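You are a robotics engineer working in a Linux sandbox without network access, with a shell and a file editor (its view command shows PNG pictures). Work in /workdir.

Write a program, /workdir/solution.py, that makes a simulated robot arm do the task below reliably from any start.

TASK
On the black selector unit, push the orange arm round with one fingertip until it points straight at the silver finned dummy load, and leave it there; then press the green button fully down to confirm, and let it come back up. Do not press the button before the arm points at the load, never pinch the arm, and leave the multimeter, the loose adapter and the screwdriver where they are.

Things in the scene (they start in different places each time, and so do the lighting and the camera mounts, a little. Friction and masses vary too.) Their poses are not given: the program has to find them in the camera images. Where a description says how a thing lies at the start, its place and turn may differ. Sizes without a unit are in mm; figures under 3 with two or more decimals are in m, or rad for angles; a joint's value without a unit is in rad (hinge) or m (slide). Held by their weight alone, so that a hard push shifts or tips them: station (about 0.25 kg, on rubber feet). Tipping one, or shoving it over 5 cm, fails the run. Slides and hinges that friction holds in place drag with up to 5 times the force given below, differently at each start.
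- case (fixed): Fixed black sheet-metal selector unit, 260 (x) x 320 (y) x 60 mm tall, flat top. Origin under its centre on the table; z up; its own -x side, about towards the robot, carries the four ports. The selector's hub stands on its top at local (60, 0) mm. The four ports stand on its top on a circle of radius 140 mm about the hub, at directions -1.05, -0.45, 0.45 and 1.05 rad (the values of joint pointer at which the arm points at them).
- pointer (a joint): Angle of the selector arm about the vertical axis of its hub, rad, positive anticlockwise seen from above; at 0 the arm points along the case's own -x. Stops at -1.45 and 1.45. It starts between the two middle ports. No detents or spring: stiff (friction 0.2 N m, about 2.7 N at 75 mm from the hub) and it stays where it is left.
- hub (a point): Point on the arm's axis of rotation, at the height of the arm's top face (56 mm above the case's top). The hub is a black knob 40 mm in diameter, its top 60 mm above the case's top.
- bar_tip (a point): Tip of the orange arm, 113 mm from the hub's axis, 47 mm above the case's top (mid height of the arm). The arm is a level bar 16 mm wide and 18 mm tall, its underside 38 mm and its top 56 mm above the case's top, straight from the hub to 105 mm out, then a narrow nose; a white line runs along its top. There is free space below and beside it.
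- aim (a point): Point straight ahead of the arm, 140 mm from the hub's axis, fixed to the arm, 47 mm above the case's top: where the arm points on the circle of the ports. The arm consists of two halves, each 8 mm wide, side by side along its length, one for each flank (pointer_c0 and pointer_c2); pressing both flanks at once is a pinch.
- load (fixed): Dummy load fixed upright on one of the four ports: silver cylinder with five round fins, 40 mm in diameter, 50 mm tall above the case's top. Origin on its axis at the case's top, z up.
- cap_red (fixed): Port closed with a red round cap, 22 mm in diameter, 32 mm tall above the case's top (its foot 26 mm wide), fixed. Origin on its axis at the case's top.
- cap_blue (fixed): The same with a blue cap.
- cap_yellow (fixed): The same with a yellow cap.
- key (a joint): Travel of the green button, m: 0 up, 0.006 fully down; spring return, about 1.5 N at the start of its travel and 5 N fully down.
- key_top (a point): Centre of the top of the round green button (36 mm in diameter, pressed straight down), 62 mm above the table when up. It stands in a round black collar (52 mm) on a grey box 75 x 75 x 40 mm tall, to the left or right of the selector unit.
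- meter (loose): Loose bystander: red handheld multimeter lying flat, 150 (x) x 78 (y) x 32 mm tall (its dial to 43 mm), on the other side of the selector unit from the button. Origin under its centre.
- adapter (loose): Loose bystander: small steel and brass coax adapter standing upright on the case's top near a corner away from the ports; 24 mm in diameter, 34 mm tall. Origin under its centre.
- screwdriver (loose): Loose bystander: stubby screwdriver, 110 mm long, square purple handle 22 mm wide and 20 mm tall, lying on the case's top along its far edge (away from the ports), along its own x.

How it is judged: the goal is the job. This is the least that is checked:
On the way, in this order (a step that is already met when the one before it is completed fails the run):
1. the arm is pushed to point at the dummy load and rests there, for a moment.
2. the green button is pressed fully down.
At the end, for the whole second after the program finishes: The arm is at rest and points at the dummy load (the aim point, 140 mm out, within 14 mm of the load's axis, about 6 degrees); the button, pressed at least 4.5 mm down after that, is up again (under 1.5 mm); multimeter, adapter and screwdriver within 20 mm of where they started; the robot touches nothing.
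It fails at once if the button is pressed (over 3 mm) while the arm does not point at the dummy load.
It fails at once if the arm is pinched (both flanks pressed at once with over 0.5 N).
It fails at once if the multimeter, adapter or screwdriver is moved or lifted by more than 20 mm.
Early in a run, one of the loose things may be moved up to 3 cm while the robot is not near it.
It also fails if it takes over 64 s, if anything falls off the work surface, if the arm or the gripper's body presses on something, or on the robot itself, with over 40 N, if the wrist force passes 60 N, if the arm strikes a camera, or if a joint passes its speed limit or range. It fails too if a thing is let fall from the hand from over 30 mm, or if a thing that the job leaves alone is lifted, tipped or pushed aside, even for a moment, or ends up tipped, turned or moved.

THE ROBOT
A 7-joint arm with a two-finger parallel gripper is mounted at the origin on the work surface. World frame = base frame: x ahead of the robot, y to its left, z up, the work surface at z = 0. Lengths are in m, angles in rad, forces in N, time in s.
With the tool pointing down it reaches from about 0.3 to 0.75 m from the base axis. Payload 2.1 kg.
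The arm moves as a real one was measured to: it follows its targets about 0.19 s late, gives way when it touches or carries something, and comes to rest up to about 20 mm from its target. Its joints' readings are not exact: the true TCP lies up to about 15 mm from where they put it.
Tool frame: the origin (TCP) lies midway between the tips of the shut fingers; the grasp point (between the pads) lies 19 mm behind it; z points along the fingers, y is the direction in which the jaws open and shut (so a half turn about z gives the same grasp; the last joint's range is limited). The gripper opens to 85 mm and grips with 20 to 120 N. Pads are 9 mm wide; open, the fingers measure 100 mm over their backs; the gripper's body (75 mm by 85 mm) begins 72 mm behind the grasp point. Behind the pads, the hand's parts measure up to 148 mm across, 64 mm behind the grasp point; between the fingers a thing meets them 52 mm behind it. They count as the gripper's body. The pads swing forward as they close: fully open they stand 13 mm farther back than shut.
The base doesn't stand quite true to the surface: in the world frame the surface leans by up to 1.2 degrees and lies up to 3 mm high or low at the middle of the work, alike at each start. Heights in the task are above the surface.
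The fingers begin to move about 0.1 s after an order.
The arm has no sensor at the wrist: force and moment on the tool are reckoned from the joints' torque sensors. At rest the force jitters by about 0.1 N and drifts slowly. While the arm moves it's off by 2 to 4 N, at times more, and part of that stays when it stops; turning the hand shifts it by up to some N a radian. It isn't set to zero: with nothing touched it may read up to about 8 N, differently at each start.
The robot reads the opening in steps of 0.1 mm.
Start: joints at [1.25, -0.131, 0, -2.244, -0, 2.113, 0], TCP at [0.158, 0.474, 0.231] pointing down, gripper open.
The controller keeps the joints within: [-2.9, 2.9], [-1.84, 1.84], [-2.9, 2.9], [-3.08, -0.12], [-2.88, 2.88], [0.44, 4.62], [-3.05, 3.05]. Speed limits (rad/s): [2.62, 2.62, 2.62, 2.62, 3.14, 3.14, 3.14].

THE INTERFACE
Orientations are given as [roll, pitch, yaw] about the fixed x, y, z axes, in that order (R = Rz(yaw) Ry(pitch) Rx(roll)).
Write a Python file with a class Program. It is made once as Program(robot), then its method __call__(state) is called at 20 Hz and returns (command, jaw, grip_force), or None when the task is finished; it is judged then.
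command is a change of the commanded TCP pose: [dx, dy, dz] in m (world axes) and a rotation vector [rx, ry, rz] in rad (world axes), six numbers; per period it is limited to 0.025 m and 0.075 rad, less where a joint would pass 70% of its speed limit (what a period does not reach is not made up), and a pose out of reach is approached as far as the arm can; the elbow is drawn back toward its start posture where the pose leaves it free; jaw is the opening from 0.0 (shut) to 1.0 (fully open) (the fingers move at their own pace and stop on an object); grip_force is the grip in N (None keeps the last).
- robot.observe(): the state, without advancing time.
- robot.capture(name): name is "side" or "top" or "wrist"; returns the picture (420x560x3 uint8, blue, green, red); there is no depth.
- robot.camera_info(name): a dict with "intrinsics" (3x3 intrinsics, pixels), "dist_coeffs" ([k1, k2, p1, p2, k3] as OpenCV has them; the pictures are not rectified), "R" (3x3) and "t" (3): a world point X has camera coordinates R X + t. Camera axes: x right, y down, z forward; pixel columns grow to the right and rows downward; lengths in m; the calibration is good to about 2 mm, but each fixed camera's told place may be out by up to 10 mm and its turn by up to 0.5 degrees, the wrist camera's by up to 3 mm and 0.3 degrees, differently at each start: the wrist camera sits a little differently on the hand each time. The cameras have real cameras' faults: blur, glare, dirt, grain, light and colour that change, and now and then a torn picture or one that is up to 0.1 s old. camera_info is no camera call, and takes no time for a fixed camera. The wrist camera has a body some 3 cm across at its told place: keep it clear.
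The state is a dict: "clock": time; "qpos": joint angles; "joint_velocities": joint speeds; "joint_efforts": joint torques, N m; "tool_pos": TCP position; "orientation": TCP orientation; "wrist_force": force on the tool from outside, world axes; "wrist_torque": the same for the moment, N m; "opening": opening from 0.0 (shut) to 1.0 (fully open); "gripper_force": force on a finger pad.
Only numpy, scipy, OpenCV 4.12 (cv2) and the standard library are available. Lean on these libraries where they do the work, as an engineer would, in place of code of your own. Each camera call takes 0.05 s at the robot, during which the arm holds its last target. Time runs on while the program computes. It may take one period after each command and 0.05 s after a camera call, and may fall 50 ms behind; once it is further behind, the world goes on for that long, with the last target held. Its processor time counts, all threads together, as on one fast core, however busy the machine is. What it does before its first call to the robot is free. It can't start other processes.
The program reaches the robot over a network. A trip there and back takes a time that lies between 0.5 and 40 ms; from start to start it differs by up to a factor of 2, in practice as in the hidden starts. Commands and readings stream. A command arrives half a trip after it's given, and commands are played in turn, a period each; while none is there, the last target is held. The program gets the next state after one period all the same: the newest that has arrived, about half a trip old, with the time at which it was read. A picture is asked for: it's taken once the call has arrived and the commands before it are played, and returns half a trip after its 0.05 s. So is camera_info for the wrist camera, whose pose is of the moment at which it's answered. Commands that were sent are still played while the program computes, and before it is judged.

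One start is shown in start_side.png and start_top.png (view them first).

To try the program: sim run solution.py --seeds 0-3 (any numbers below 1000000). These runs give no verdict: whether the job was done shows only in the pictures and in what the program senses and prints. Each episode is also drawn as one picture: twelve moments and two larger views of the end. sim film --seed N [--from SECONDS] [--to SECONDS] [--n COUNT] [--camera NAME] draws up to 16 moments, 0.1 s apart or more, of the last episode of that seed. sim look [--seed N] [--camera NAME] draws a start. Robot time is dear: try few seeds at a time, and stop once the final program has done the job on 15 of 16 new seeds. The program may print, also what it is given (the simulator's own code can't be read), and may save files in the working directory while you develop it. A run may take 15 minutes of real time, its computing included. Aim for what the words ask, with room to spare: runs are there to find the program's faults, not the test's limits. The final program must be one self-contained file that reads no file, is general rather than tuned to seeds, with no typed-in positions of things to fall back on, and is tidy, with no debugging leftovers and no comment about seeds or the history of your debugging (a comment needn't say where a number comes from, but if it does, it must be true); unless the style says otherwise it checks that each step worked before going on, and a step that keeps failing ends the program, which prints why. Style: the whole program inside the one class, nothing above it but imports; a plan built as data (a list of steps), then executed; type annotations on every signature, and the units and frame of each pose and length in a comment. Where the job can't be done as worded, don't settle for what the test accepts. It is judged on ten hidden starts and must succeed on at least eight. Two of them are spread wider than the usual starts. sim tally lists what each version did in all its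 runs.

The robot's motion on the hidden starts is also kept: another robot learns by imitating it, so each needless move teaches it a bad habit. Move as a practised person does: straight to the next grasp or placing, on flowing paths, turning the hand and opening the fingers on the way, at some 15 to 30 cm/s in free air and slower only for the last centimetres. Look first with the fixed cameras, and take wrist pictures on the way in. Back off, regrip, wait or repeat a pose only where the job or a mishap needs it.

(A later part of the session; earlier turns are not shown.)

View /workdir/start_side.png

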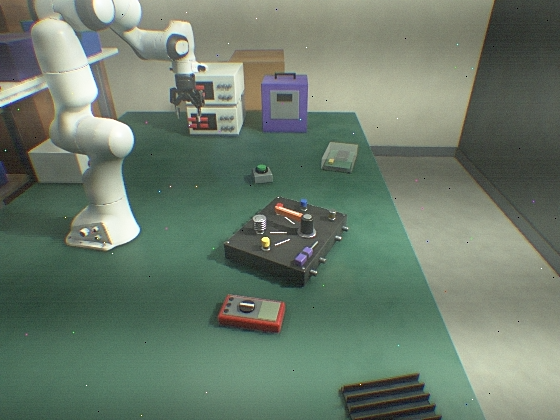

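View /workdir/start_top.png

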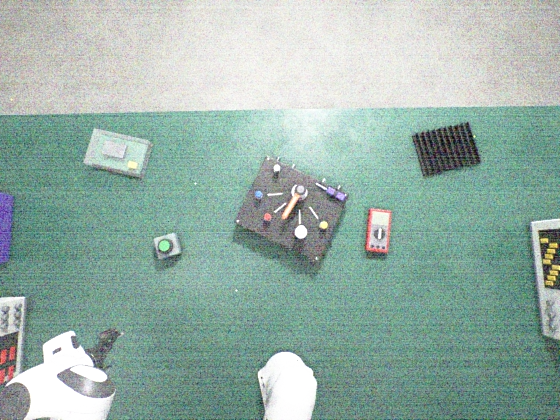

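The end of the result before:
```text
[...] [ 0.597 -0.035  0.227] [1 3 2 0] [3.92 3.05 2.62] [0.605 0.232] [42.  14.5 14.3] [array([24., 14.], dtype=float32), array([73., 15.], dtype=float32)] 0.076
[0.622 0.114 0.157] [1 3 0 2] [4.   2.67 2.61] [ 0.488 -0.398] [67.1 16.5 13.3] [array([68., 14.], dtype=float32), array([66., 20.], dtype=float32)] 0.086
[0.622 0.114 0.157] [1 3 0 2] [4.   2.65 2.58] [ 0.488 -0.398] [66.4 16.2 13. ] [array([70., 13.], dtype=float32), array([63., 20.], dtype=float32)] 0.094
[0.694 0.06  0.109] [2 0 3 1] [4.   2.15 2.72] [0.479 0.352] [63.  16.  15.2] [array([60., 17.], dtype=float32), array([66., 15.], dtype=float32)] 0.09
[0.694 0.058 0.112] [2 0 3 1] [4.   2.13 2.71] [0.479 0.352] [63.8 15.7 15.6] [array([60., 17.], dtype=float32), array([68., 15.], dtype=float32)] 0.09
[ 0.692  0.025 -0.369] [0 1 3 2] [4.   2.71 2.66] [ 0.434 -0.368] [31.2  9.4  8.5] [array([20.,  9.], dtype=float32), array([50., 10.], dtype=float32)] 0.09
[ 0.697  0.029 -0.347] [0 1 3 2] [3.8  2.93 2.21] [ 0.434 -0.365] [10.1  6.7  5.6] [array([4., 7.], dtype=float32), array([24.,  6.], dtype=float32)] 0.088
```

```bash
cd /workdir; (sed -n '1,/^if __name__/p' top.py | grep -v __name__; sed -n '2,/^if __name__/p' top2.py | grep -v __name__; cat <<'E'
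class Program:
    def __init__(s, robot):
        s.r=robot; s.log=[]; s.pics=[]; s.g=s.run()
    def __call__(s,state):
        s.s=state; s.log.append((state,getattr(s,'p',None),getattr(s,'yaw',None)))
        c=next(s.g,None)
        if c is None: pickle.dump((s.log,s.pics,s.info,s.u,s.bt),open(f'd/e{time.time():.3f}.pkl','wb'))
        return c
    def pic(s):
        t0=s.r.observe(); im=s.r.capture('wrist'); t1=s.r.observe()
        s.pics.append((t0,t1,im))
    def go(s,p,yaw,T,every=0):
        n=int(T*20); p0=s.p.copy(); y0=s.yaw
        for k in range(1,n+1):
            u=k/n; w=u**3*(10-15*u+6*u*u)
            q=p0+w*(p-p0); y=y0+w*(yaw-y0)
            c=np.r_[q-s.p,0,0,y-s.yaw]; s.p=q; s.yaw=y
            if every and k%every==0 and u>.4: s.pic()
            yield c,0.,20
    def hold(s,n):
        for _ in range(n): yield np.zeros(6),0.,20
    def run(s):
        s.info=(s.r.observe(),s.r.camera_info('wrist'))
        im=s.r.capture('top'); i=s.r.camera_info('top')
        s.u=unit(im,i); s.bt=button(im,i,s.u[0]); H=s.u[0]
        a=PORTS[s.u[1][3]]; sg=np.sign(a)
        s.p=s.s['tool_pos'].copy(); s.yaw=s.s['orientation'][2]
        ang=H[2]-sg*.45
        yield from s.go(np.r_[H[:2]+.08*ray(ang),.19],H[2],2.5,5)
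        yield from s.hold(12); s.pic()
        yield from s.go(np.r_[H[:2]+.08*ray(ang),.15],H[2],.8)
        yield from s.hold(12); s.pic()
        yield from s.go(np.r_[H[:2]+.08*ray(H[2]+a),.15],H[2]+a,1.5)
        yield from s.hold(12); s.pic()
        yield from s.go(np.r_[s.bt[0],.15],H[2]+a,2,8)
        yield from s.hold(12); s.pic()
        yield from s.go(np.r_[s.bt[0],.10],H[2]+a,1)
        yield from s.hold(12); s.pic()
E
) > ex.py; sim run ex.py --seeds 0-3; cat > v2.py <<'E'
import pickle,glob,cv2,numpy as np
fs=sorted(glob.glob('d/e*.pkl'))
rows=[]
for f in fs:
    log,pics,info,u,bt=pickle.load(open(f,'rb'))
    print(len(pics),[(round(a['clock'],3),round(b['clock'],3)) for a,b,_ in pics])
    rows.append(np.hstack([pics[k][2] for k in (3,6,8,-2)]))
cv2.imwrite('w.png',np.vstack(rows))
log=pickle.load(open(fs[0],'rb'))[0]
np.set_printoptions(precision=1,suppress=True,linewidth=150)
for s,p,y in log[1::2]: print(f"{s['clock']:.3f}",p*1e3,(s['tool_pos']-p)*1e3,np.degrees([s['orientation'][0]%(2*np.pi)-np.pi,s['orientation'][1],s['orientation'][2]-y]),s['wrist_force'],round(s['opening'],2))
E
python3 v2.py
```

View /workdir/w.png

```text
seed 0: ran (13.16 s, 0.14 s of it while the program computed)
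  peaks (forces smoothed over 0.04 s; joint_speed as a share of its limit): {'wrist_N': 2.76, 'joint_speed': 0.29}
seed 1: ran (13.19 s, 0.17 s of it while the program computed)
  peaks (forces smoothed over 0.04 s; joint_speed as a share of its limit): {'wrist_N': 2.05, 'joint_speed': 0.46}
seed 2: ran (13.12 s, 0.11 s of it while the program computed)
  peaks (forces smoothed over 0.04 s; joint_speed as a share of its limit): {'wrist_N': 2.5, 'joint_speed': 0.26}
seed 3: ran (13.18 s, 0.17 s of it while the program computed)
  peaks (forces smoothed over 0.04 s; joint_speed as a share of its limit): {'wrist_N': 2.1, 'joint_speed': 0.23}
seed 0 drawn, picture: /workdir/pics/film_16_0.png
seed 1 drawn, picture: /workdir/pics/film_16_1.png
seed 2 drawn, picture: /workdir/pics/film_16_2.png
seed 3 drawn, picture: /workdir/pics/film_16_3.png
4 run
14 [(1.367, 1.425), (1.675, 1.742), (1.992, 2.05), (2.3, 2.358), (2.608, 2.675), (2.925, 2.983), (3.633, 3.692), (5.092, 5.158), (7.258, 7.317), (8.467, 8.525), (8.925, 8.992), (9.392, 9.45), (10.1, 10.158), (11.758, 11.825)]
14 [(1.425, 1.483), (1.733, 1.8), (2.05, 2.108), (2.358, 2.417), (2.667, 2.733), (2.983, 3.042), (3.692, 3.75), (5.15, 5.217), (7.317, 7.383), (8.533, 8.592), (8.992, 9.05), (9.45, 9.517), (10.167, 10.225), (11.825, 11.883)]
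14 [(1.4, 1.467), (1.717, 1.775), (2.025, 2.092), (2.342, 2.4), (2.65, 2.708), (2.958, 3.017), (3.667, 3.725), (5.125, 5.183), (7.283, 7.342), (8.492, 8.558), (8.958, 9.017), (9.417, 9.483), (10.133, 10.192), (11.792, 11.858)]
14 [(1.433, 1.492), (1.742, 1.8), (2.05, 2.108), (2.358, 2.425), (2.675, 2.742), (2.992, 3.05), (3.7, 3.758), (5.158, 5.217), (7.317, 7.383), (8.533, 8.592), (8.992, 9.05), (9.45, 9.508), (10.158, 10.225), (11.825, 11.892)]
0.217 [157.  472.4 226.5] [-0.  0. -0.] [0.  0.6 0. ] [-0.2 -0.1 -2.6] 1.0
0.317 [157.9 471.3 226.4] [-0.9  1.1  0.1] [-0.   0.6  0.1] [-0.1 -0.1 -2.9] 0.95
0.417 [161.1 467.8 226.2] [-4.1  4.6  0.3] [0.  0.6 0.6] [-0.1 -0.1 -2.9] 0.77
0.517 [167.6 460.5 225.7] [-10.   11.4   0.6] [0.  0.6 1.5] [-0.7 -0.  -2.5] 0.59
0.617 [178.1 448.8 224.9] [-17.5  20.9   0.1] [0.  0.8 2.6] [ 0.1  0.9 -2.5] 0.42
0.717 [193.  432.2 223.8] [-25.4  31.9  -1.1] [0.1 1.1 3.8] [-0.1  0.9 -2.5] 0.24
0.817 [212.3 410.6 222.3] [-33.2  43.   -2. ] [0.2 1.4 4.9] [-0.6  0.1 -3.2] 0.07
0.917 [235.9 384.2 220.6] [-40.2  53.4  -1.9] [0.2 1.7 6. ] [-1.3  0.  -3.3] 0.0
1.017 [263.3 353.5 218.5] [-45.8  62.2  -0.9] [0.2 2.  6.9] [-0.6 -0.4 -1.7] 0.0
1.117 [294.1 319.1 216.2] [-50.6  69.    0.6] [-0.   2.1  7.6] [-1.6 -1.3 -1.9] 0.0
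1.217 [327.5 281.8 213.6] [-54.7  73.6   2.2] [-0.1  2.2  8.2] [-0.9  0.7 -2.1] 0.0
1.317 [362.7 242.4 211. ] [-58.3  76.4   3.5] [-0.2  2.2  8.7] [-1.3 -1.1 -2.5] 0.0
1.475 [398.9 202.  208.3] [-44.   55.2   3.6] [-0.   1.8  6.1] [ 0.9 -3.1 -4.4] 0.0
1.575 [435.  161.6 205.5] [-57.6  64.    5.1] [0.3 1.6 7.6] [-0.7 -1.7 -1.8] 0.0
1.675 [470.2 122.3 202.9] [-73.6  75.9   6.4] [0.6 1.2 8.6] [-2.9 -1.1 -2.8] 0.0
1.842 [503.6  84.9 200.4] [-67.6  60.4   6.4] [0.6 0.7 6.6] [ 0.1 -3.2 -4.2] 0.0
1.942 [534.4  50.5 198. ] [-77.5  67.5   7.3] [0.2 0.6 7.6] [-2.2 -0.5 -2.7] 0.0
2.100 [561.9  19.8 196. ] [-65.5  53.4   8.2] [0.3 0.3 5.2] [-1.8 -2.6 -3. ] 0.0
2.200 [585.5  -6.5 194.2] [-66.3  53.3   7.9] [0.2 0.2 5.6] [-2.8 -2.6 -2.1] 0.0
2.300 [604.8 -28.1 192.7] [-64.2  53.4   7. ] [ 0.2 -0.1  5.2] [-2.9 -1.4 -2. ] 0.0
2.458 [619.6 -44.7 191.6] [-46.3  37.    4.4] [-0.1 -0.5  3.1] [-1.7 -3.  -4.2] 0.0
2.558 [630.1 -56.5 190.8] [-42.9  33.5   2.3] [-0.4 -0.4  2.7] [-2.  -0.9 -3.9] 0.0
2.725 [636.6 -63.8 190.3] [-29.9  20.3   0.3] [-0.7 -0.2  0.9] [-0.2 -2.8 -1.3] 0.0
2.825 [639.8 -67.3 190.1] [-25.6  16.1  -0.8] [-0.9 -0.1  0.6] [-1.9 -1.9 -2.2] 0.0
2.925 [640.7 -68.3 190. ] [-21.3  13.2  -1.6] [-1.  -0.   0.3] [-2.  -1.3 -3.8] 0.0
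3.083 [640.8 -68.4 190. ] [-16.3  10.7  -2.3] [-0.9  0.   0.2] [-1.9 -2.5 -3.5] 0.0
3.183 [640.8 -68.4 190. ] [-15.   10.9  -2.4] [-0.8  0.   0.2] [-1.7 -2.3 -3.1] 0.0
3.283 [640.8 -68.4 190. ] [-14.2  12.1  -2.4] [-0.6  0.   0.2] [-1.5 -2.5 -3. ] 0.0
3.383 [640.8 -68.4 190. ] [-13.6  13.1  -2.5] [-0.3 -0.   0.3] [-1.  -2.6 -2.7] 0.0
3.483 [640.8 -68.4 190. ] [-13.1  14.   -2.9] [-0.1 -0.   0.3] [-1.  -2.8 -2.5] 0.0
3.583 [640.8 -68.4 190. ] [-12.8  14.7  -3.3] [ 0.2 -0.   0.3] [-1.  -3.1 -2. ] 0.0
3.742 [640.8 -68.4 189.9] [-12.3  15.5  -3.8] [ 0.4 -0.   0.4] [-1.1 -3.1 -2. ] 0.0
3.842 [640.8 -68.4 188. ] [-12.1  15.5  -2.1] [ 0.5 -0.   0.4] [-1.4 -2.8 -1.6] 0.0
3.942 [640.8 -68.4 182.8] [-12.2  15.5   2.7] [0.6 0.  0.5] [-1.2 -2.7 -1.4] 0.0
4.042 [640.8 -68.4 174.6] [-12.4  15.9  10. ] [0.6 0.1 0.5] [-0.8 -3.1 -1.2] 0.0
4.142 [640.8 -68.4 165.4] [-13.   16.2  16.7] [0.7 0.3 0.5] [-1.  -3.2 -0.5] 0.0
4.242 [640.8 -68.4 157.2] [-14.   16.3  19.4] [0.8 0.8 0.5] [-1.9 -2.  -0.4] 0.0
4.342 [640.8 -68.4 152. ] [-14.2  16.2  16.4] [0.8 1.  0.5] [-0.2 -1.8 -1.3] 0.0
4.442 [640.8 -68.4 150.1] [-14.2  15.9   9.3] [0.7 1.1 0.5] [-0.1 -0.8 -1.1] 0.0
4.542 [640.8 -68.4 150. ] [-14.2  15.8   2.5] [0.7 1.3 0.5] [-1.1 -1.  -1.1] 0.0
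4.642 [640.8 -68.4 150. ] [-14.1  15.7  -0.8] [0.7 1.4 0.5] [-0.7 -0.9 -1.1] 0.0
4.742 [640.8 -68.4 150. ] [-13.8  15.7  -1.4] [0.7 1.3 0.5] [-0.7 -1.  -0.7] 0.0
4.842 [640.8 -68.4 150. ] [-13.6  15.6  -1.7] [0.6 1.3 0.5] [-0.6 -0.9 -1. ] 0.0
4.942 [640.8 -68.4 150. ] [-13.5  15.5  -2. ] [0.6 1.3 0.5] [-0.6 -1.2 -0.8] 0.0
5.042 [640.8 -68.4 150. ] [-13.5  15.5  -2.3] [0.6 1.3 0.5] [-0.7 -1.  -1.1] 0.0
5.208 [640.8 -68.4 150. ] [-13.4  15.4  -2.8] [0.6 1.3 0.5] [-0.7 -1.1 -0.8] 0.0
5.308 [640.8 -67.8 150. ] [-13.4  14.8  -2.9] [0.7 1.3 0.7] [-0.7 -1.  -0.9] 0.0
5.408 [640.7 -65.9 150. ] [-13.4  13.1  -3.1] [0.7 1.3 1.3] [-0.9 -1.  -0.6] 0.0
5.508 [640.7 -62.3 150. ] [-13.3  10.2  -3.3] [0.7 1.4 2.3] [-1.4 -1.4 -0.9] 0.0
5.608 [640.7 -57.  150. ] [-13.1   6.8  -3.5] [0.6 1.4 3.5] [-1.5 -1.6 -1.4] 0.0
5.708 [640.6 -50.2 150. ] [-12.7   3.4  -3.7] [0.6 1.4 4.6] [-1.6 -2.6 -1.1] 0.0
5.808 [640.5 -42.2 150. ] [-12.3   0.7  -4. ] [0.6 1.4 5.7] [-2.3 -2.4 -1.3] 0.0
5.908 [640.4 -33.6 150. ] [-11.8  -1.6  -4.3] [0.7 1.5 6.4] [-2.9 -1.5 -1.8] 0.0
6.008 [640.4 -25.  150. ] [-11.4  -2.9  -4.4] [0.6 1.5 6.7] [-2.5 -1.3 -2.2] 0.0
6.108 [640.3 -17.  150. ] [-11.   -2.4  -4.6] [0.5 1.6 6.6] [-2.1 -1.1 -2.8] 0.0
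6.208 [640.2 -10.1 150. ] [-10.8  -0.3  -4.6] [0.4 1.6 6.2] [-2.2 -2.1 -2.7] 0.0
6.308 [640.2  -4.8 150. ] [-10.6   2.9  -4.7] [0.3 1.6 5.3] [-1.  -3.6 -3.4] 0.0
6.408 [640.1  -1.3 150. ] [-10.6   6.4  -4.8] [0.2 1.7 4.2] [-2.2 -2.  -3.2] 0.0
6.508 [640.1   0.6 150. ] [-10.6   9.7  -4.9] [0.1 1.7 3. ] [-4.1 -2.6 -3.1] 0.0
6.608 [640.1   1.2 150. ] [-10.7  12.3  -5. ] [0.1 1.7 1.9] [-4.  -1.7 -3.4] 0.0
6.708 [640.1   1.2 150. ] [-10.7  13.7  -5. ] [-0.   1.7  1.1] [-3.3 -2.1 -3.5] 0.0
6.808 [640.1   1.2 150. ] [-10.8  14.   -5. ] [-0.1  1.6  0.7] [-2.8 -2.2 -3.2] 0.0
6.908 [640.1   1.2 150. ] [-10.8  14.2  -5. ] [-0.1  1.6  0.6] [-2.9 -1.9 -3.2] 0.0
7.008 [640.1   1.2 150. ] [-10.8  14.5  -5. ] [-0.2  1.6  0.5] [-2.9 -2.  -2.9] 0.0
7.108 [640.1   1.2 150. ] [-10.8  14.9  -5. ] [-0.2  1.6  0.5] [-3.2 -2.  -2.9] 0.0
7.208 [640.1   1.2 150. ] [-10.8  15.2  -5. ] [-0.2  1.6  0.5] [-3.4 -1.8 -2.7] 0.0
7.367 [640.1   1.3 150. ] [-10.8  15.1  -5. ] [-0.2  1.6  0.5] [-3.5 -1.6 -2.8] 0.0
7.467 [639.7   2.8 150. ] [-10.4  13.4  -5. ] [-0.2  1.6  0.5] [-3.5 -1.6 -2.8] 0.0
7.567 [638.6   7.9 150. ] [-9.3  8.5 -5. ] [-0.2  1.6  0.5] [-3.8 -1.8 -2.8] 0.0
7.667 [636.2  18.1 150. ] [-7.   0.1 -4.9] [-0.2  1.6  0.4] [-3.4 -2.2 -3.3] 0.0
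7.767 [632.6  34.1 150. ] [ -3.6 -10.6  -4.7] [-0.1  1.6  0.4] [-3.5 -2.4 -3.2] 0.0
7.867 [627.6  56.1 150. ] [  0.1 -22.6  -4.7] [-0.1  1.7  0.4] [-2.8 -2.9 -3.2] 0.0
7.967 [621.3  83.6 150. ] [  3.5 -34.5  -4.7] [0.  1.8 0.4] [-2.3 -3.8 -2.5] 0.0
8.067 [613.9 115.9 150. ] [  6.4 -44.   -4.8] [0.  1.8 0.4] [-2.6 -1.4 -1.6] 0.0
8.167 [605.7 151.9 150. ] [  8.3 -50.3  -4.6] [-0.   1.9  0.5] [-2.5 -3.3 -3.2] 0.0
8.267 [597.  190.1 150. ] [  8.9 -53.8  -4.3] [-0.1  1.9  0.6] [-4.  -3.  -3.2] 0.0
8.367 [588.1 229.1 150. ] [  8. -55.  -4.] [-0.1  1.9  0.7] [-2.8 -1.7 -2.4] 0.0
8.467 [579.4 267.3 150. ] [  4.3 -54.6  -3.8] [-0.2  1.8  0.8] [-1.5 -2.2 -3.3] 0.0
8.625 [571.2 303.3 150. ] [ -8.1 -34.1  -1.5] [-0.2  1.5  1. ] [-4.3 -0.8 -2.3] 0.0
8.725 [563.8 335.6 150. ] [ -8.9 -40.5   0.4] [-0.   1.2  0.9] [-3.  -2.1 -3.8] 0.0
8.825 [557.5 363.1 150. ] [ -8.  -42.2   1.7] [0.3 0.9 0.8] [-1.9 -2.6 -2.2] 0.0
8.925 [552.5 385.1 150. ] [ -8.9 -36.6   1.9] [0.5 0.8 0.7] [-1.6 -2.  -3.5] 0.0
9.092 [548.9 401.1 150. ] [-15.4 -11.9   0.5] [0.6 0.7 0.8] [-3.6  0.5 -2.2] 0.0
9.192 [546.5 411.3 150. ] [-16.   -8.1  -0.8] [0.5 0.7 0.8] [-3.6 -2.6 -3.1] 0.0
9.292 [545.4 416.4 150. ] [-16.   -2.8  -1.3] [0.4 0.8 0.7] [-2.8 -2.5 -3.4] 0.0
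9.392 [545.  417.9 150. ] [-16.3   3.8  -1.4] [0.5 0.9 0.6] [-3.3 -1.8 -2.8] 0.0
9.550 [545. 418. 150.] [-16.4  10.8  -1.6] [0.5 0.9 0.6] [-4.  -2.5 -2.2] 0.0
9.650 [545. 418. 150.] [-15.9  11.8  -1.8] [0.5 1.  0.6] [-3.8 -2.5 -1.7] 0.0
9.750 [545. 418. 150.] [-15.1  11.7  -1.7] [0.4 0.9 0.6] [-3.9 -2.3 -1.6] 0.0
9.850 [545. 418. 150.] [-14.4  11.1  -1.6] [0.4 0.9 0.5] [-4.  -2.2 -2. ] 0.0
9.950 [545. 418. 150.] [-13.9  10.7  -1.6] [0.4 0.8 0.5] [-4.1 -2.1 -2.6] 0.0
10.050 [545. 418. 150.] [-13.7  10.5  -1.5] [0.3 0.8 0.5] [-4.  -2.2 -2.4] 0.0
10.208 [545.  418.  149.9] [-13.5  10.3  -1.5] [0.3 0.6 0.5] [-3.9 -2.3 -2.7] 0.0
10.308 [545.  418.  148.7] [-13.5  10.3  -0.3] [0.3 0.6 0.5] [-3.8 -2.3 -2.8] 0.0
10.408 [545.  418.  144.8] [-13.4  10.1   3.4] [0.2 0.5 0.5] [-3.8 -2.3 -2.5] 0.0
10.508 [545.  418.  138.2] [-13.4   9.7   8.9] [0.1 0.5 0.5] [-3.9 -2.3 -2.6] 0.0
10.608 [545.  418.  129.7] [-13.9   9.   14.6] [-0.1  0.6  0.5] [-3.6 -2.6 -2.5] 0.0
10.708 [545.  418.  120.3] [-14.9   7.9  18.5] [-0.6  0.7  0.5] [-1.8 -1.2 -2.2] 0.0
10.808 [545.  418.  111.8] [-15.2   7.5  19.6] [-0.9  0.8  0.5] [-2.2 -2.  -2.1] 0.0
10.908 [545.  418.  105.2] [-14.5   7.9  17.2] [-1.   0.9  0.5] [-2.5 -2.8 -2.8] 0.0
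11.008 [545.  418.  101.3] [-13.9   8.4  11.9] [-1.   0.9  0.4] [-2.4 -3.4 -2.7] 0.0
11.108 [545.  418.  100.1] [-13.5   8.6   5.5] [-1.1  0.9  0.4] [-2.3 -2.  -2.2] 0.0
11.208 [545. 418. 100.] [-13.2   8.8   0.8] [-1.2  0.9  0.4] [-2.6 -2.  -2.3] 0.0
11.308 [545. 418. 100.] [-12.9   8.8  -0.8] [-1.2  0.8  0.4] [-2.7 -1.7 -1.6] 0.0
11.408 [545. 418. 100.] [-12.7   8.8  -0.8] [-1.2  0.8  0.4] [-3.  -1.8 -1.5] 0.0
11.508 [545. 418. 100.] [-12.5   8.8  -0.8] [-1.2  0.7  0.5] [-3.  -2.  -1.5] 0.0
11.608 [545. 418. 100.] [-12.4   8.7  -0.9] [-1.2  0.7  0.5] [-3.2 -1.7 -1.6] 0.0
11.708 [545. 418. 100.] [-12.3   8.6  -0.9] [-1.2  0.6  0.5] [-2.9 -2.1 -1.6] 0.0
```

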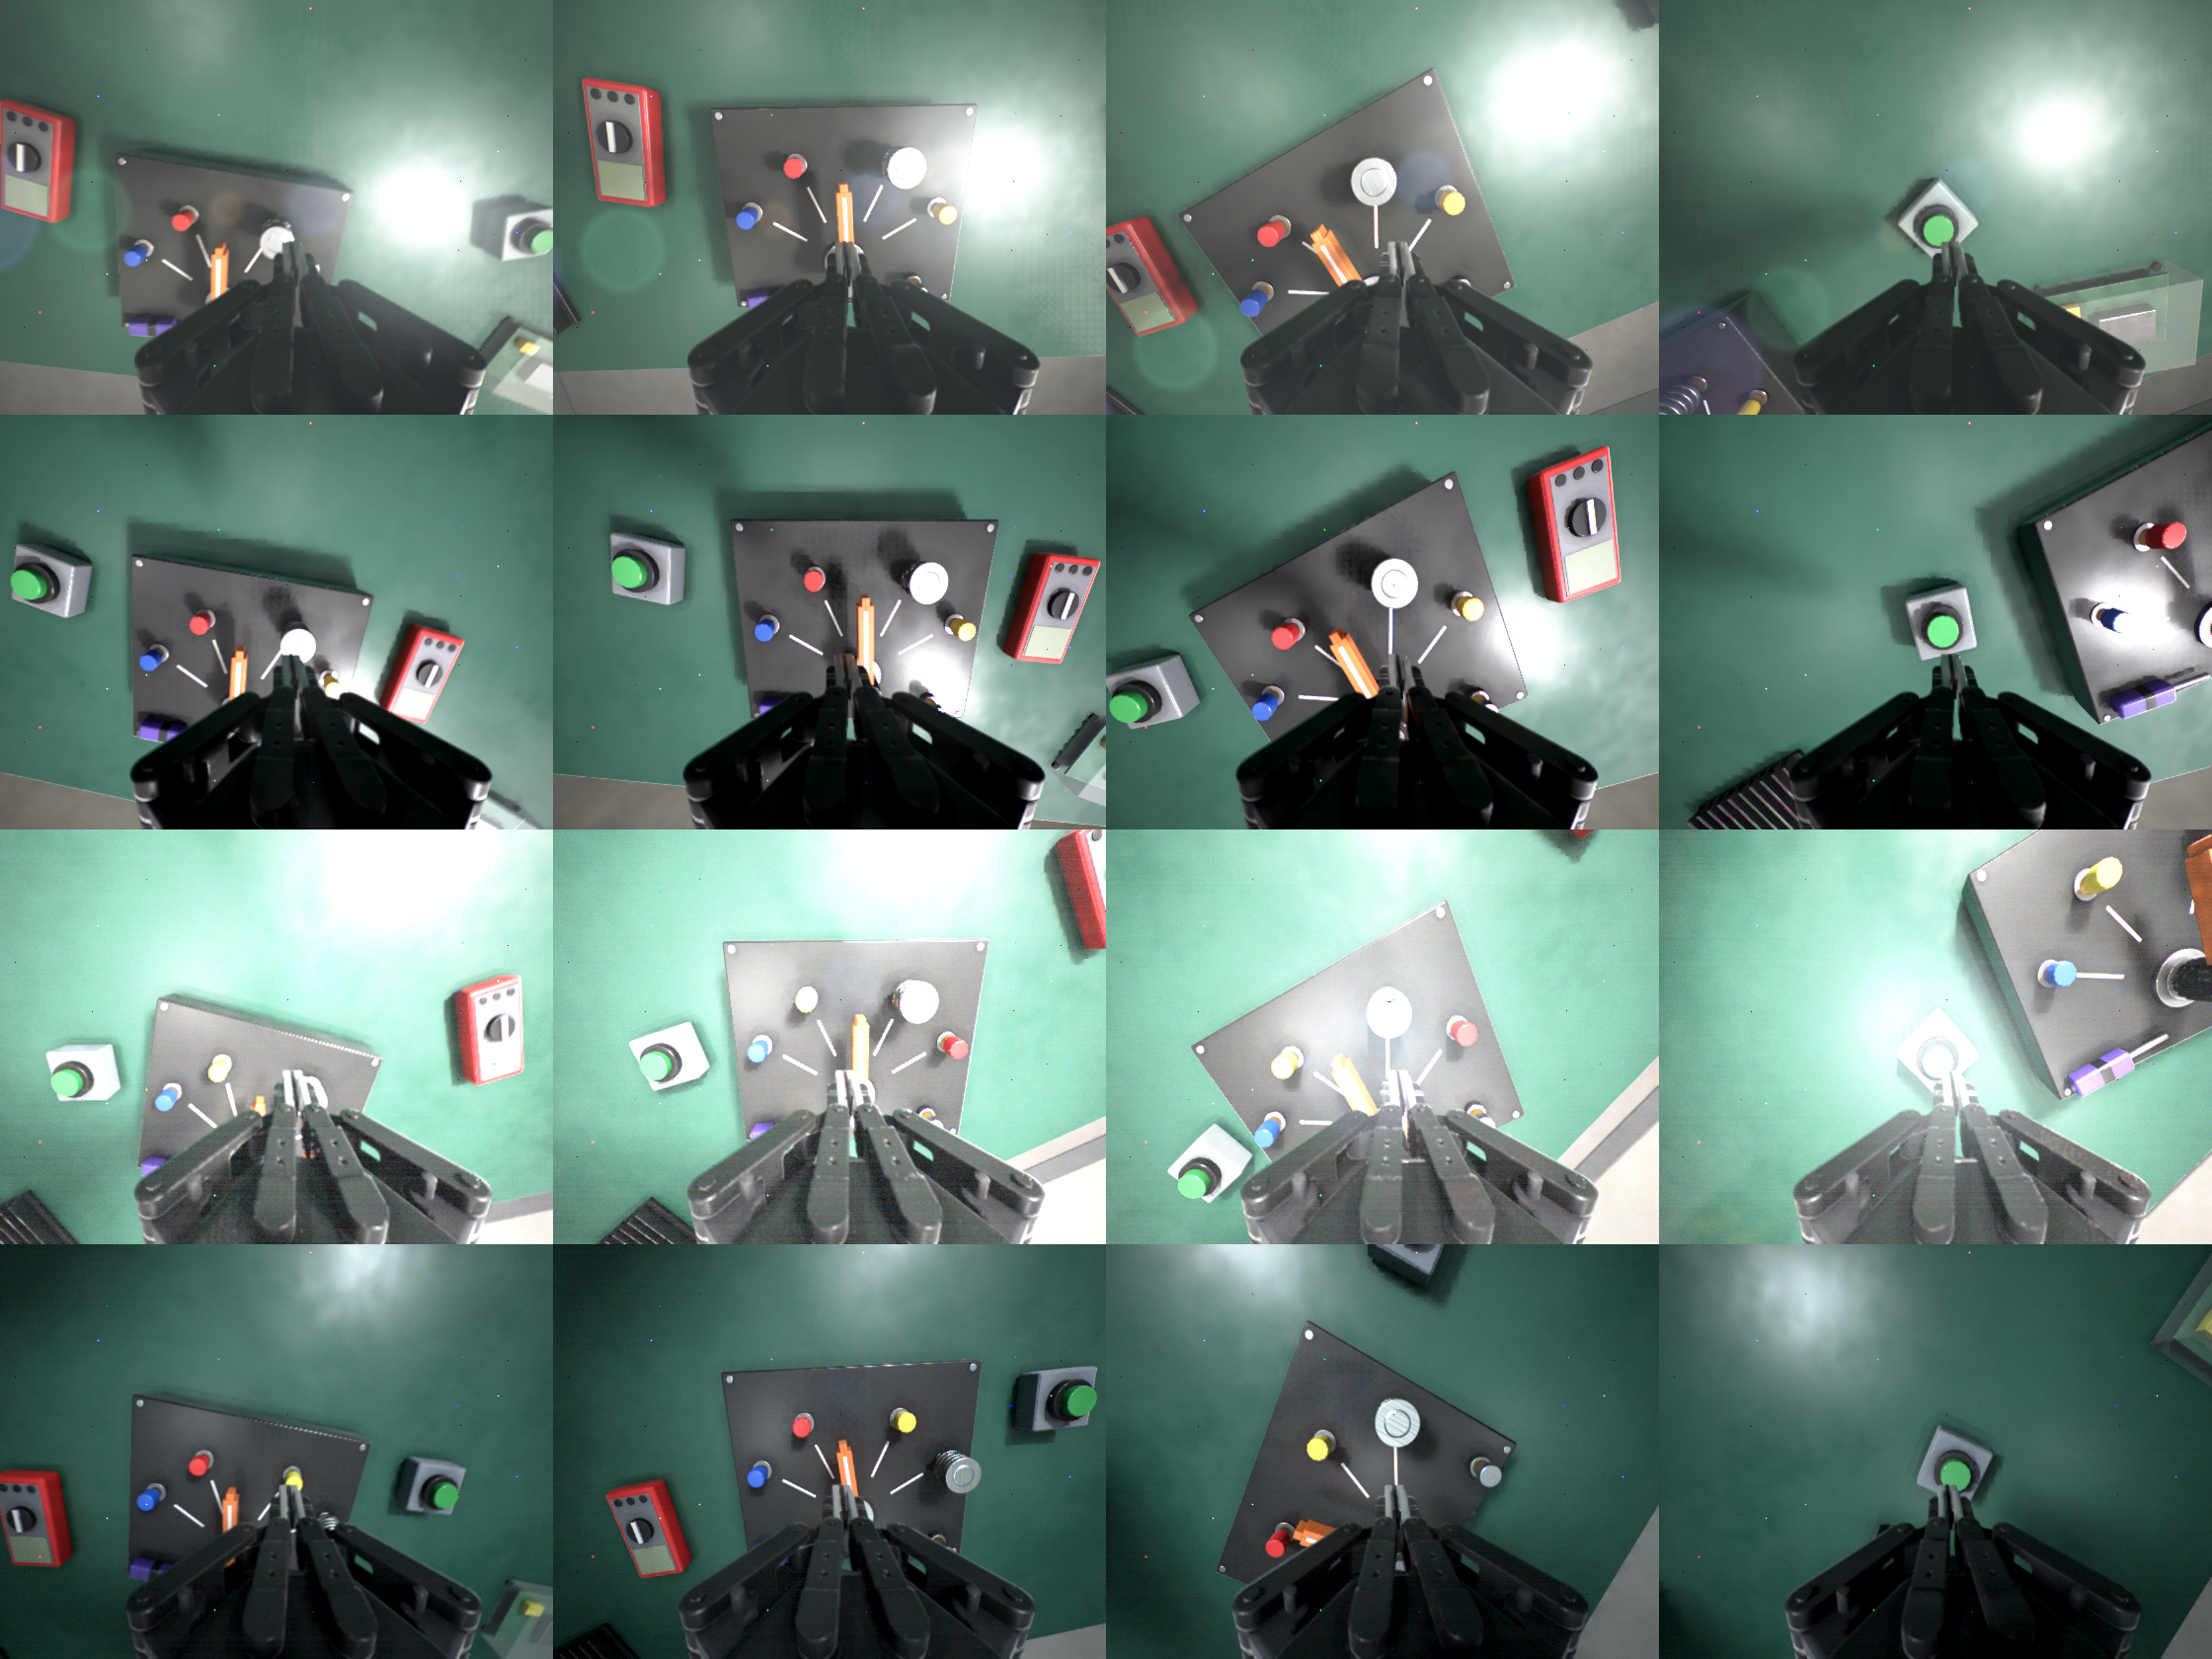

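```bash
cd /workdir; cat > v3.py <<'E'
import pickle,glob,cv2,numpy as np
fs=sorted(glob.glob('d/e*.pkl'))
L=[pickle.load(open(f,'rb')) for f in fs]
z=lambda im:cv2.resize(im[90:290,140:440],None,fx=3,fy=3,interpolation=cv2.INTER_CUBIC)
cv2.imwrite('w.png',np.vstack([np.hstack([z(L[1][1][7][2]),z(L[3][1][7][2])]),np.hstack([z(L[1][1][-1][2]),z(L[2][1][-1][2])]),np.hstack([z(L[2][1][7][2]),z(L[2][1][-4][2])])]))
E
python3 v3.py
```

View /workdir/w.png

View /workdir/pics/film_16_0.png

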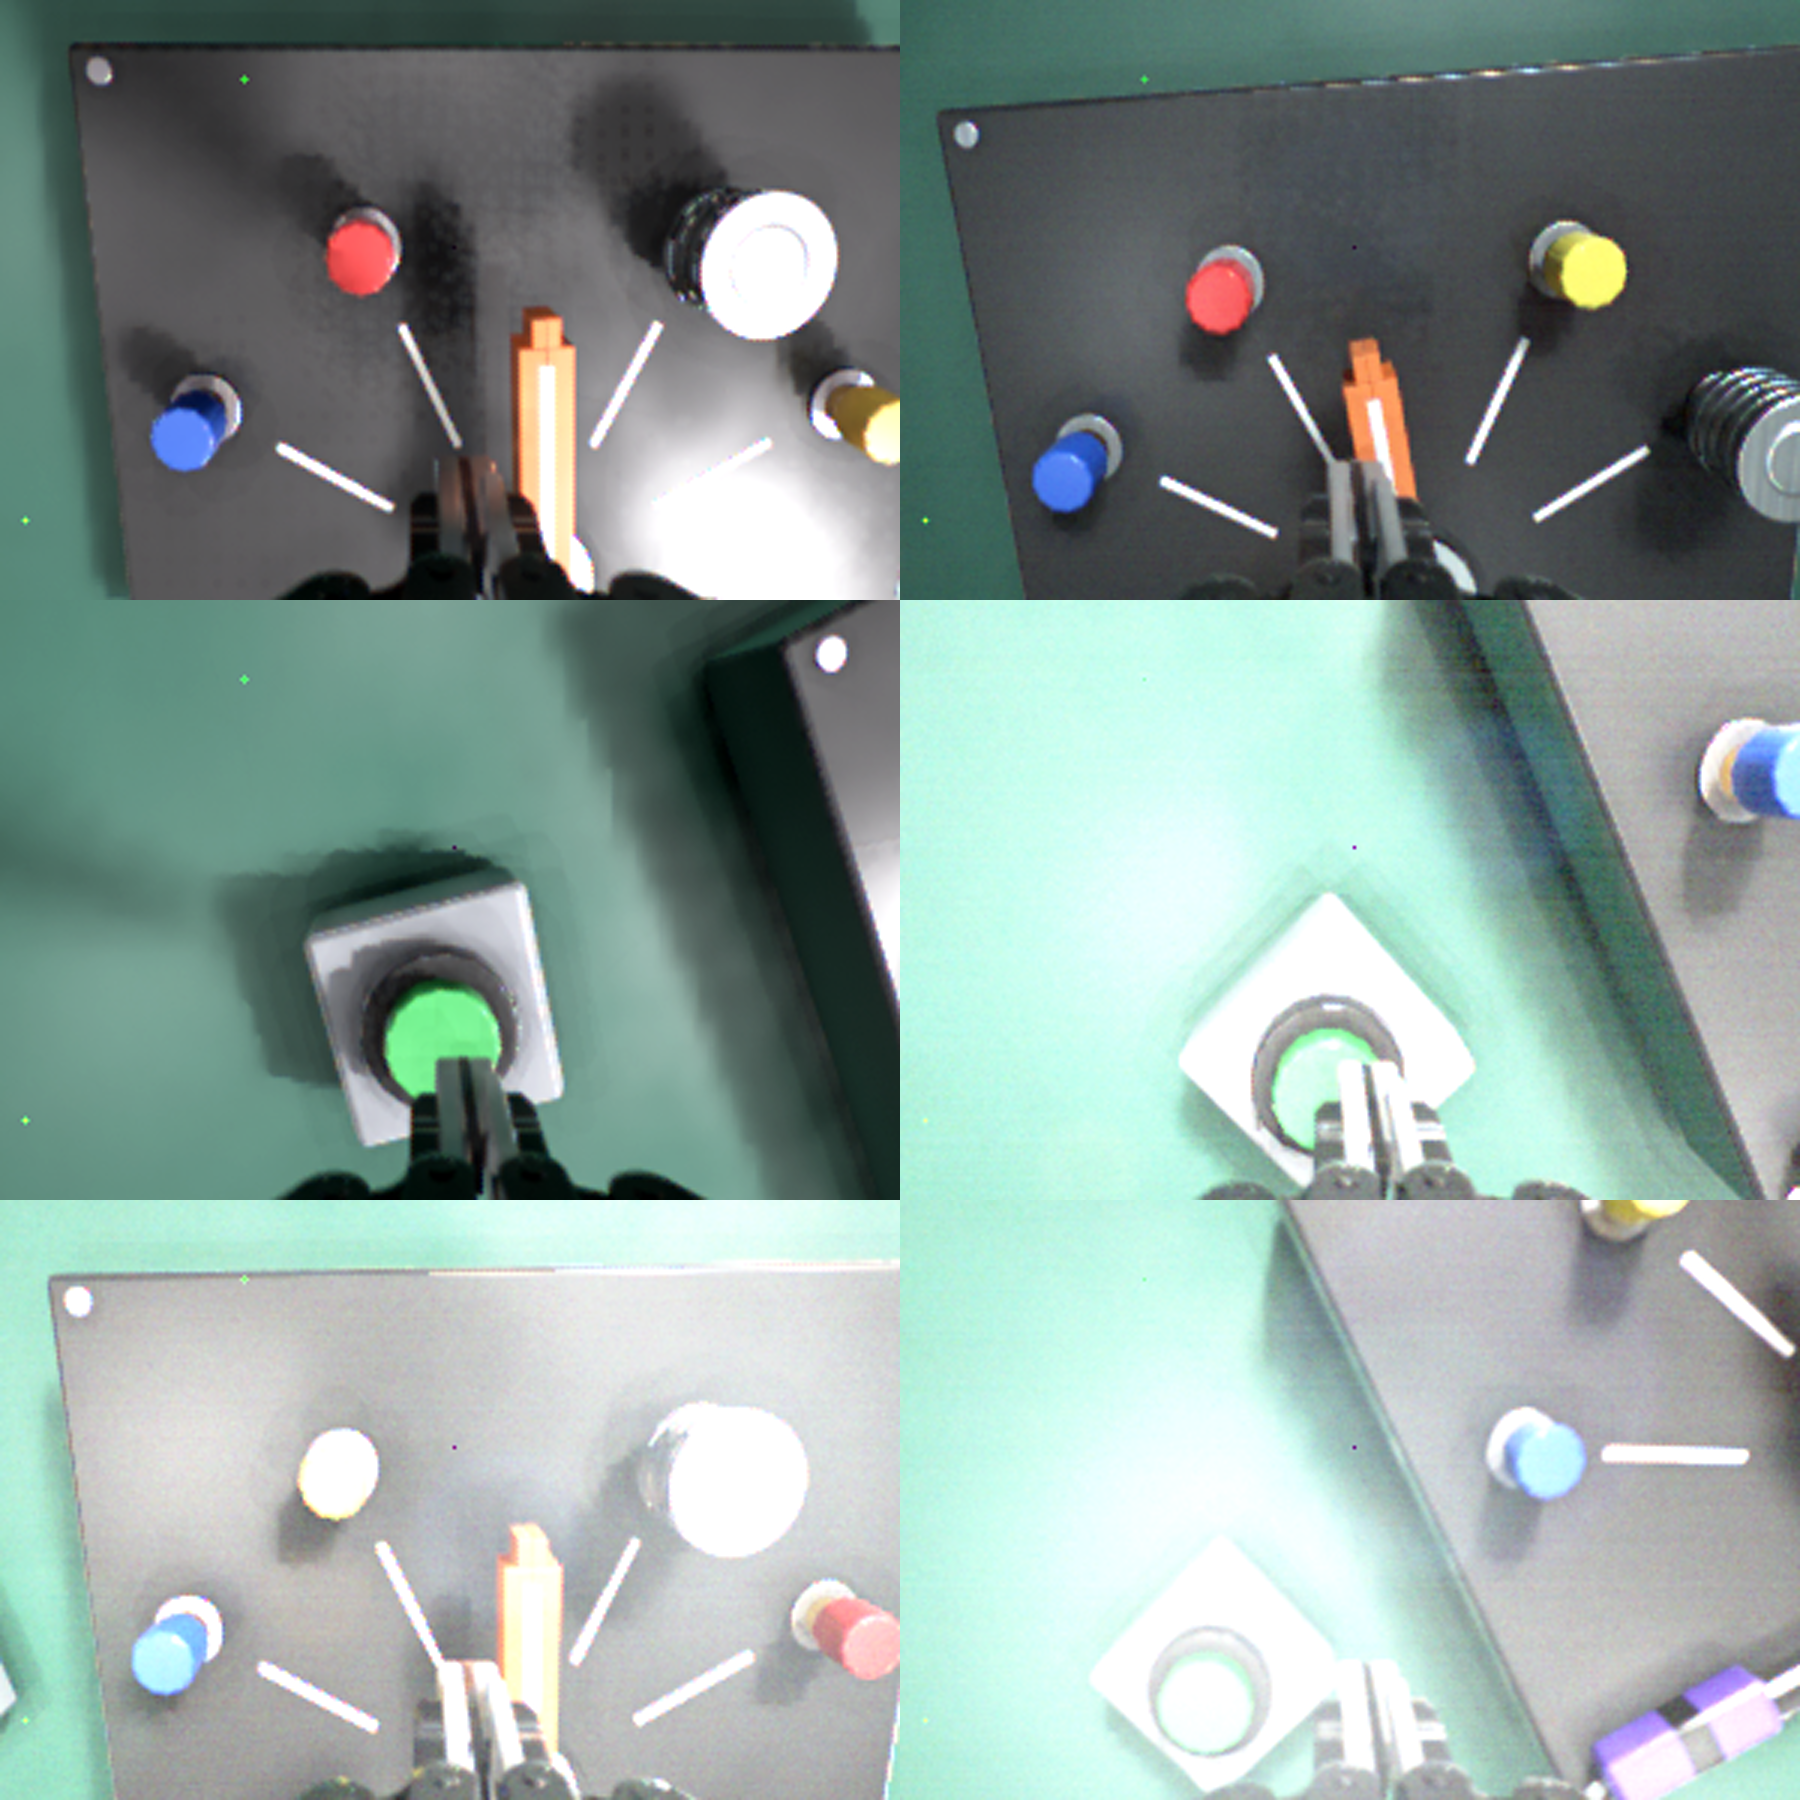

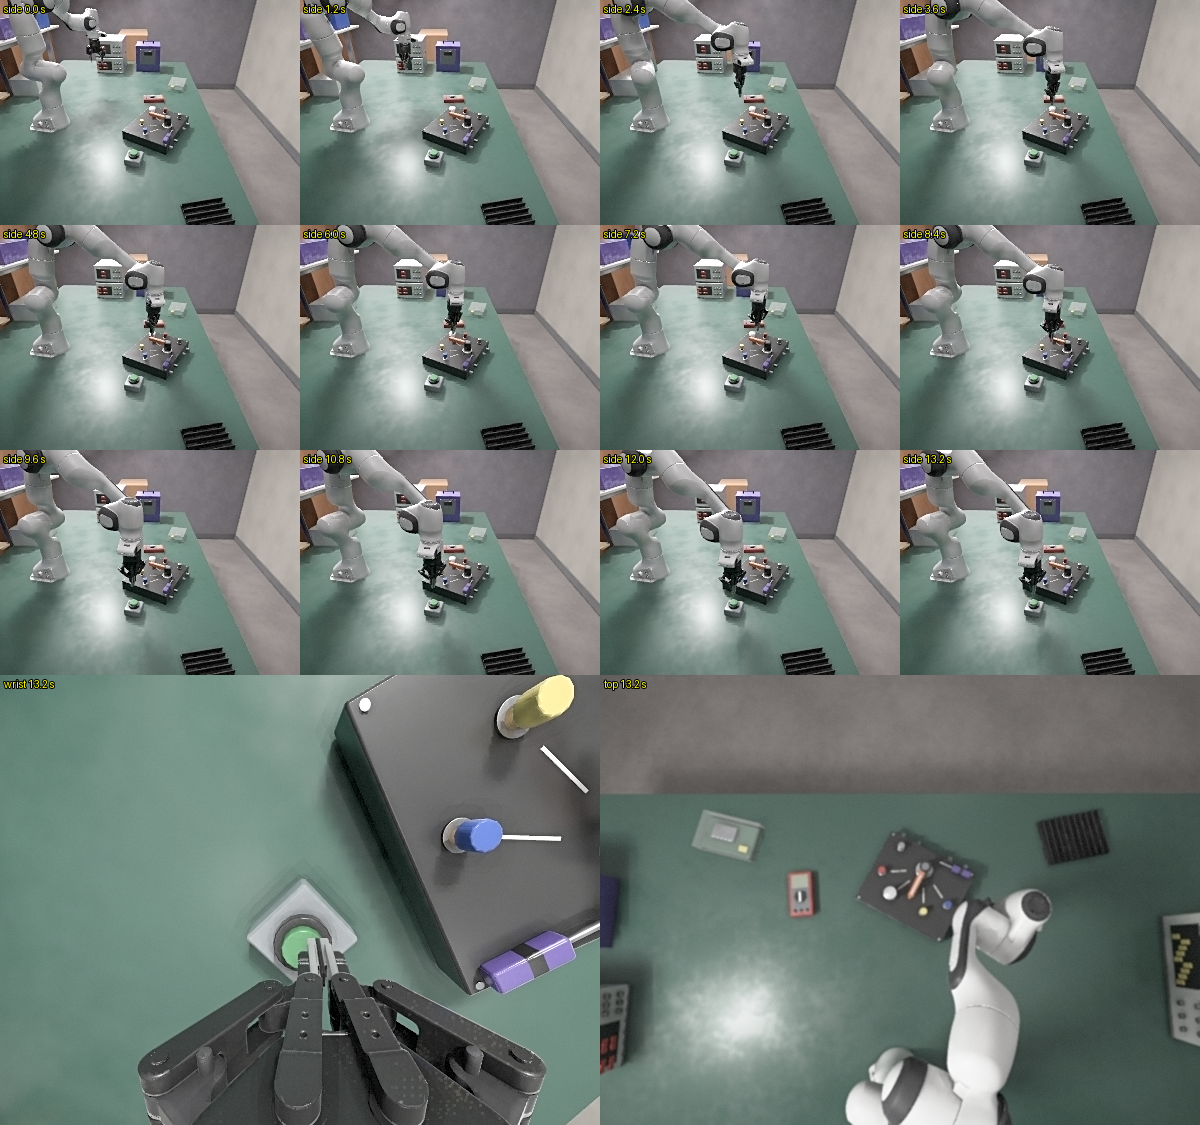

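```bash
cd /workdir; cat > meas.py <<'E'
import pickle,glob,cv2,numpy as np
from scipy.spatial.transform import Rotation as Ro
from scipy.optimize import least_squares
fs=sorted(glob.glob('d/e*.pkl'))
log,pics,info,u,bt=pickle.load(open(fs[1],'rb'))
K=info[1]['intrinsics']
def cam(s):
    R0=Ro.from_euler('xyz',info[0]['orientation']).as_matrix(); i=info[1]
    Rm=i['R']@R0; tm=i['R']@info[0]['tool_pos']+i['t']
    R=Rm@Ro.from_euler('xyz',s['orientation']).as_matrix().T
    return R,tm-R@s['tool_pos']
R,t=cam(pics[7][1])
px=lambda a,b:np.array([140+(a-1)/3,90+(b-1)/3])
obs=[px(184,438),px(360,259),px(770,264),px(70,43)]
P=np.array([[-.14*np.cos(a),-.14*np.sin(a),h] for a,h in [(1.05,.032),(.45,.032),(-.45,.05)]]+[[-.19,-.16,0]])
def proj(x,P):
    X=(Ro.from_euler('z',x[3]).apply(P)+x[:3])@R.T+t; return X[:,:2]/X[:,2:]*[K[0,0],K[1,1]]+K[:2,2]
r=least_squares(lambda x:(proj(x,P)-obs).ravel(),[*u[0][:2],.06,u[0][2]]); print(r.x,r.fun,u[0])
def un(p,h):
    q=least_squares(lambda q:proj(r.x,np.array([[*q,h]]))[0]-p,[-.1,0]).x; return q.round(4),np.hypot(*q).round(4),np.arctan2(-q[1],-q[0]).round(3)
for n,p,h in [('t',(278,447),0),('t',(393,509),0),('t',(402,323),0),('t',(459,446),0),('t',(659,322),0),('t',(593,447),0),('screw',(99,71),0),('line',(547,365),.056),('armL',(520,347),.056),('armR',(575,347),.056),('noseL',(528,318),.056),('noseR',(561,318),.056),('lineL',(538,400),.056),('lineR',(556,400),.056)]: print(n,un(px(*p),h))
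z=lambda im:cv2.resize(im,None,fx=8,fy=8,interpolation=cv2.INTER_CUBIC)
cv2.imwrite('w.png',np.hstack([z(pics[6][2][120:200,50:150]),z(pics[-2][2][170:250,240:340])]))
E
python3 meas.py
```

View /workdir/w.png

```text
[0.65257461 0.0541625  0.06522713 0.16589216] [ 0.48738142 -0.16003621 -0.02345939 -0.26233217 -0.01365867  0.33081041
 -0.44552525  0.05797209] [0.64777934 0.05433208 0.16290772]
t (array([-0.0533, -0.0972]), np.float64(0.1108), np.float64(1.069))
t (array([-0.0284, -0.0528]), np.float64(0.06), np.float64(1.078))
t (array([-0.0991, -0.0485]), np.float64(0.1103), np.float64(0.455))
t (array([-0.0533, -0.0268]), np.float64(0.0596), np.float64(0.466))
t (array([-0.0989,  0.0472]), np.float64(0.1096), np.float64(-0.445))
t (array([-0.0525,  0.0254]), np.float64(0.0584), np.float64(-0.45))
screw (array([-0.1817, -0.1508]), np.float64(0.2361), np.float64(0.693))
line (array([-0.0996, -0.0046]), np.float64(0.0998), np.float64(0.046))
armL (array([-0.1048, -0.0127]), np.float64(0.1056), np.float64(0.121))
armR (array([-0.1047,  0.0034]), np.float64(0.1048), np.float64(-0.033))
noseL (array([-0.1129, -0.0106]), np.float64(0.1134), np.float64(0.094))
noseR (array([-0.1129, -0.0011]), np.float64(0.1129), np.float64(0.009))
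lineL (array([-0.0895, -0.0068]), np.float64(0.0898), np.float64(0.076))
lineR (array([-0.0895, -0.0014]), np.float64(0.0895), np.float64(0.016))
```

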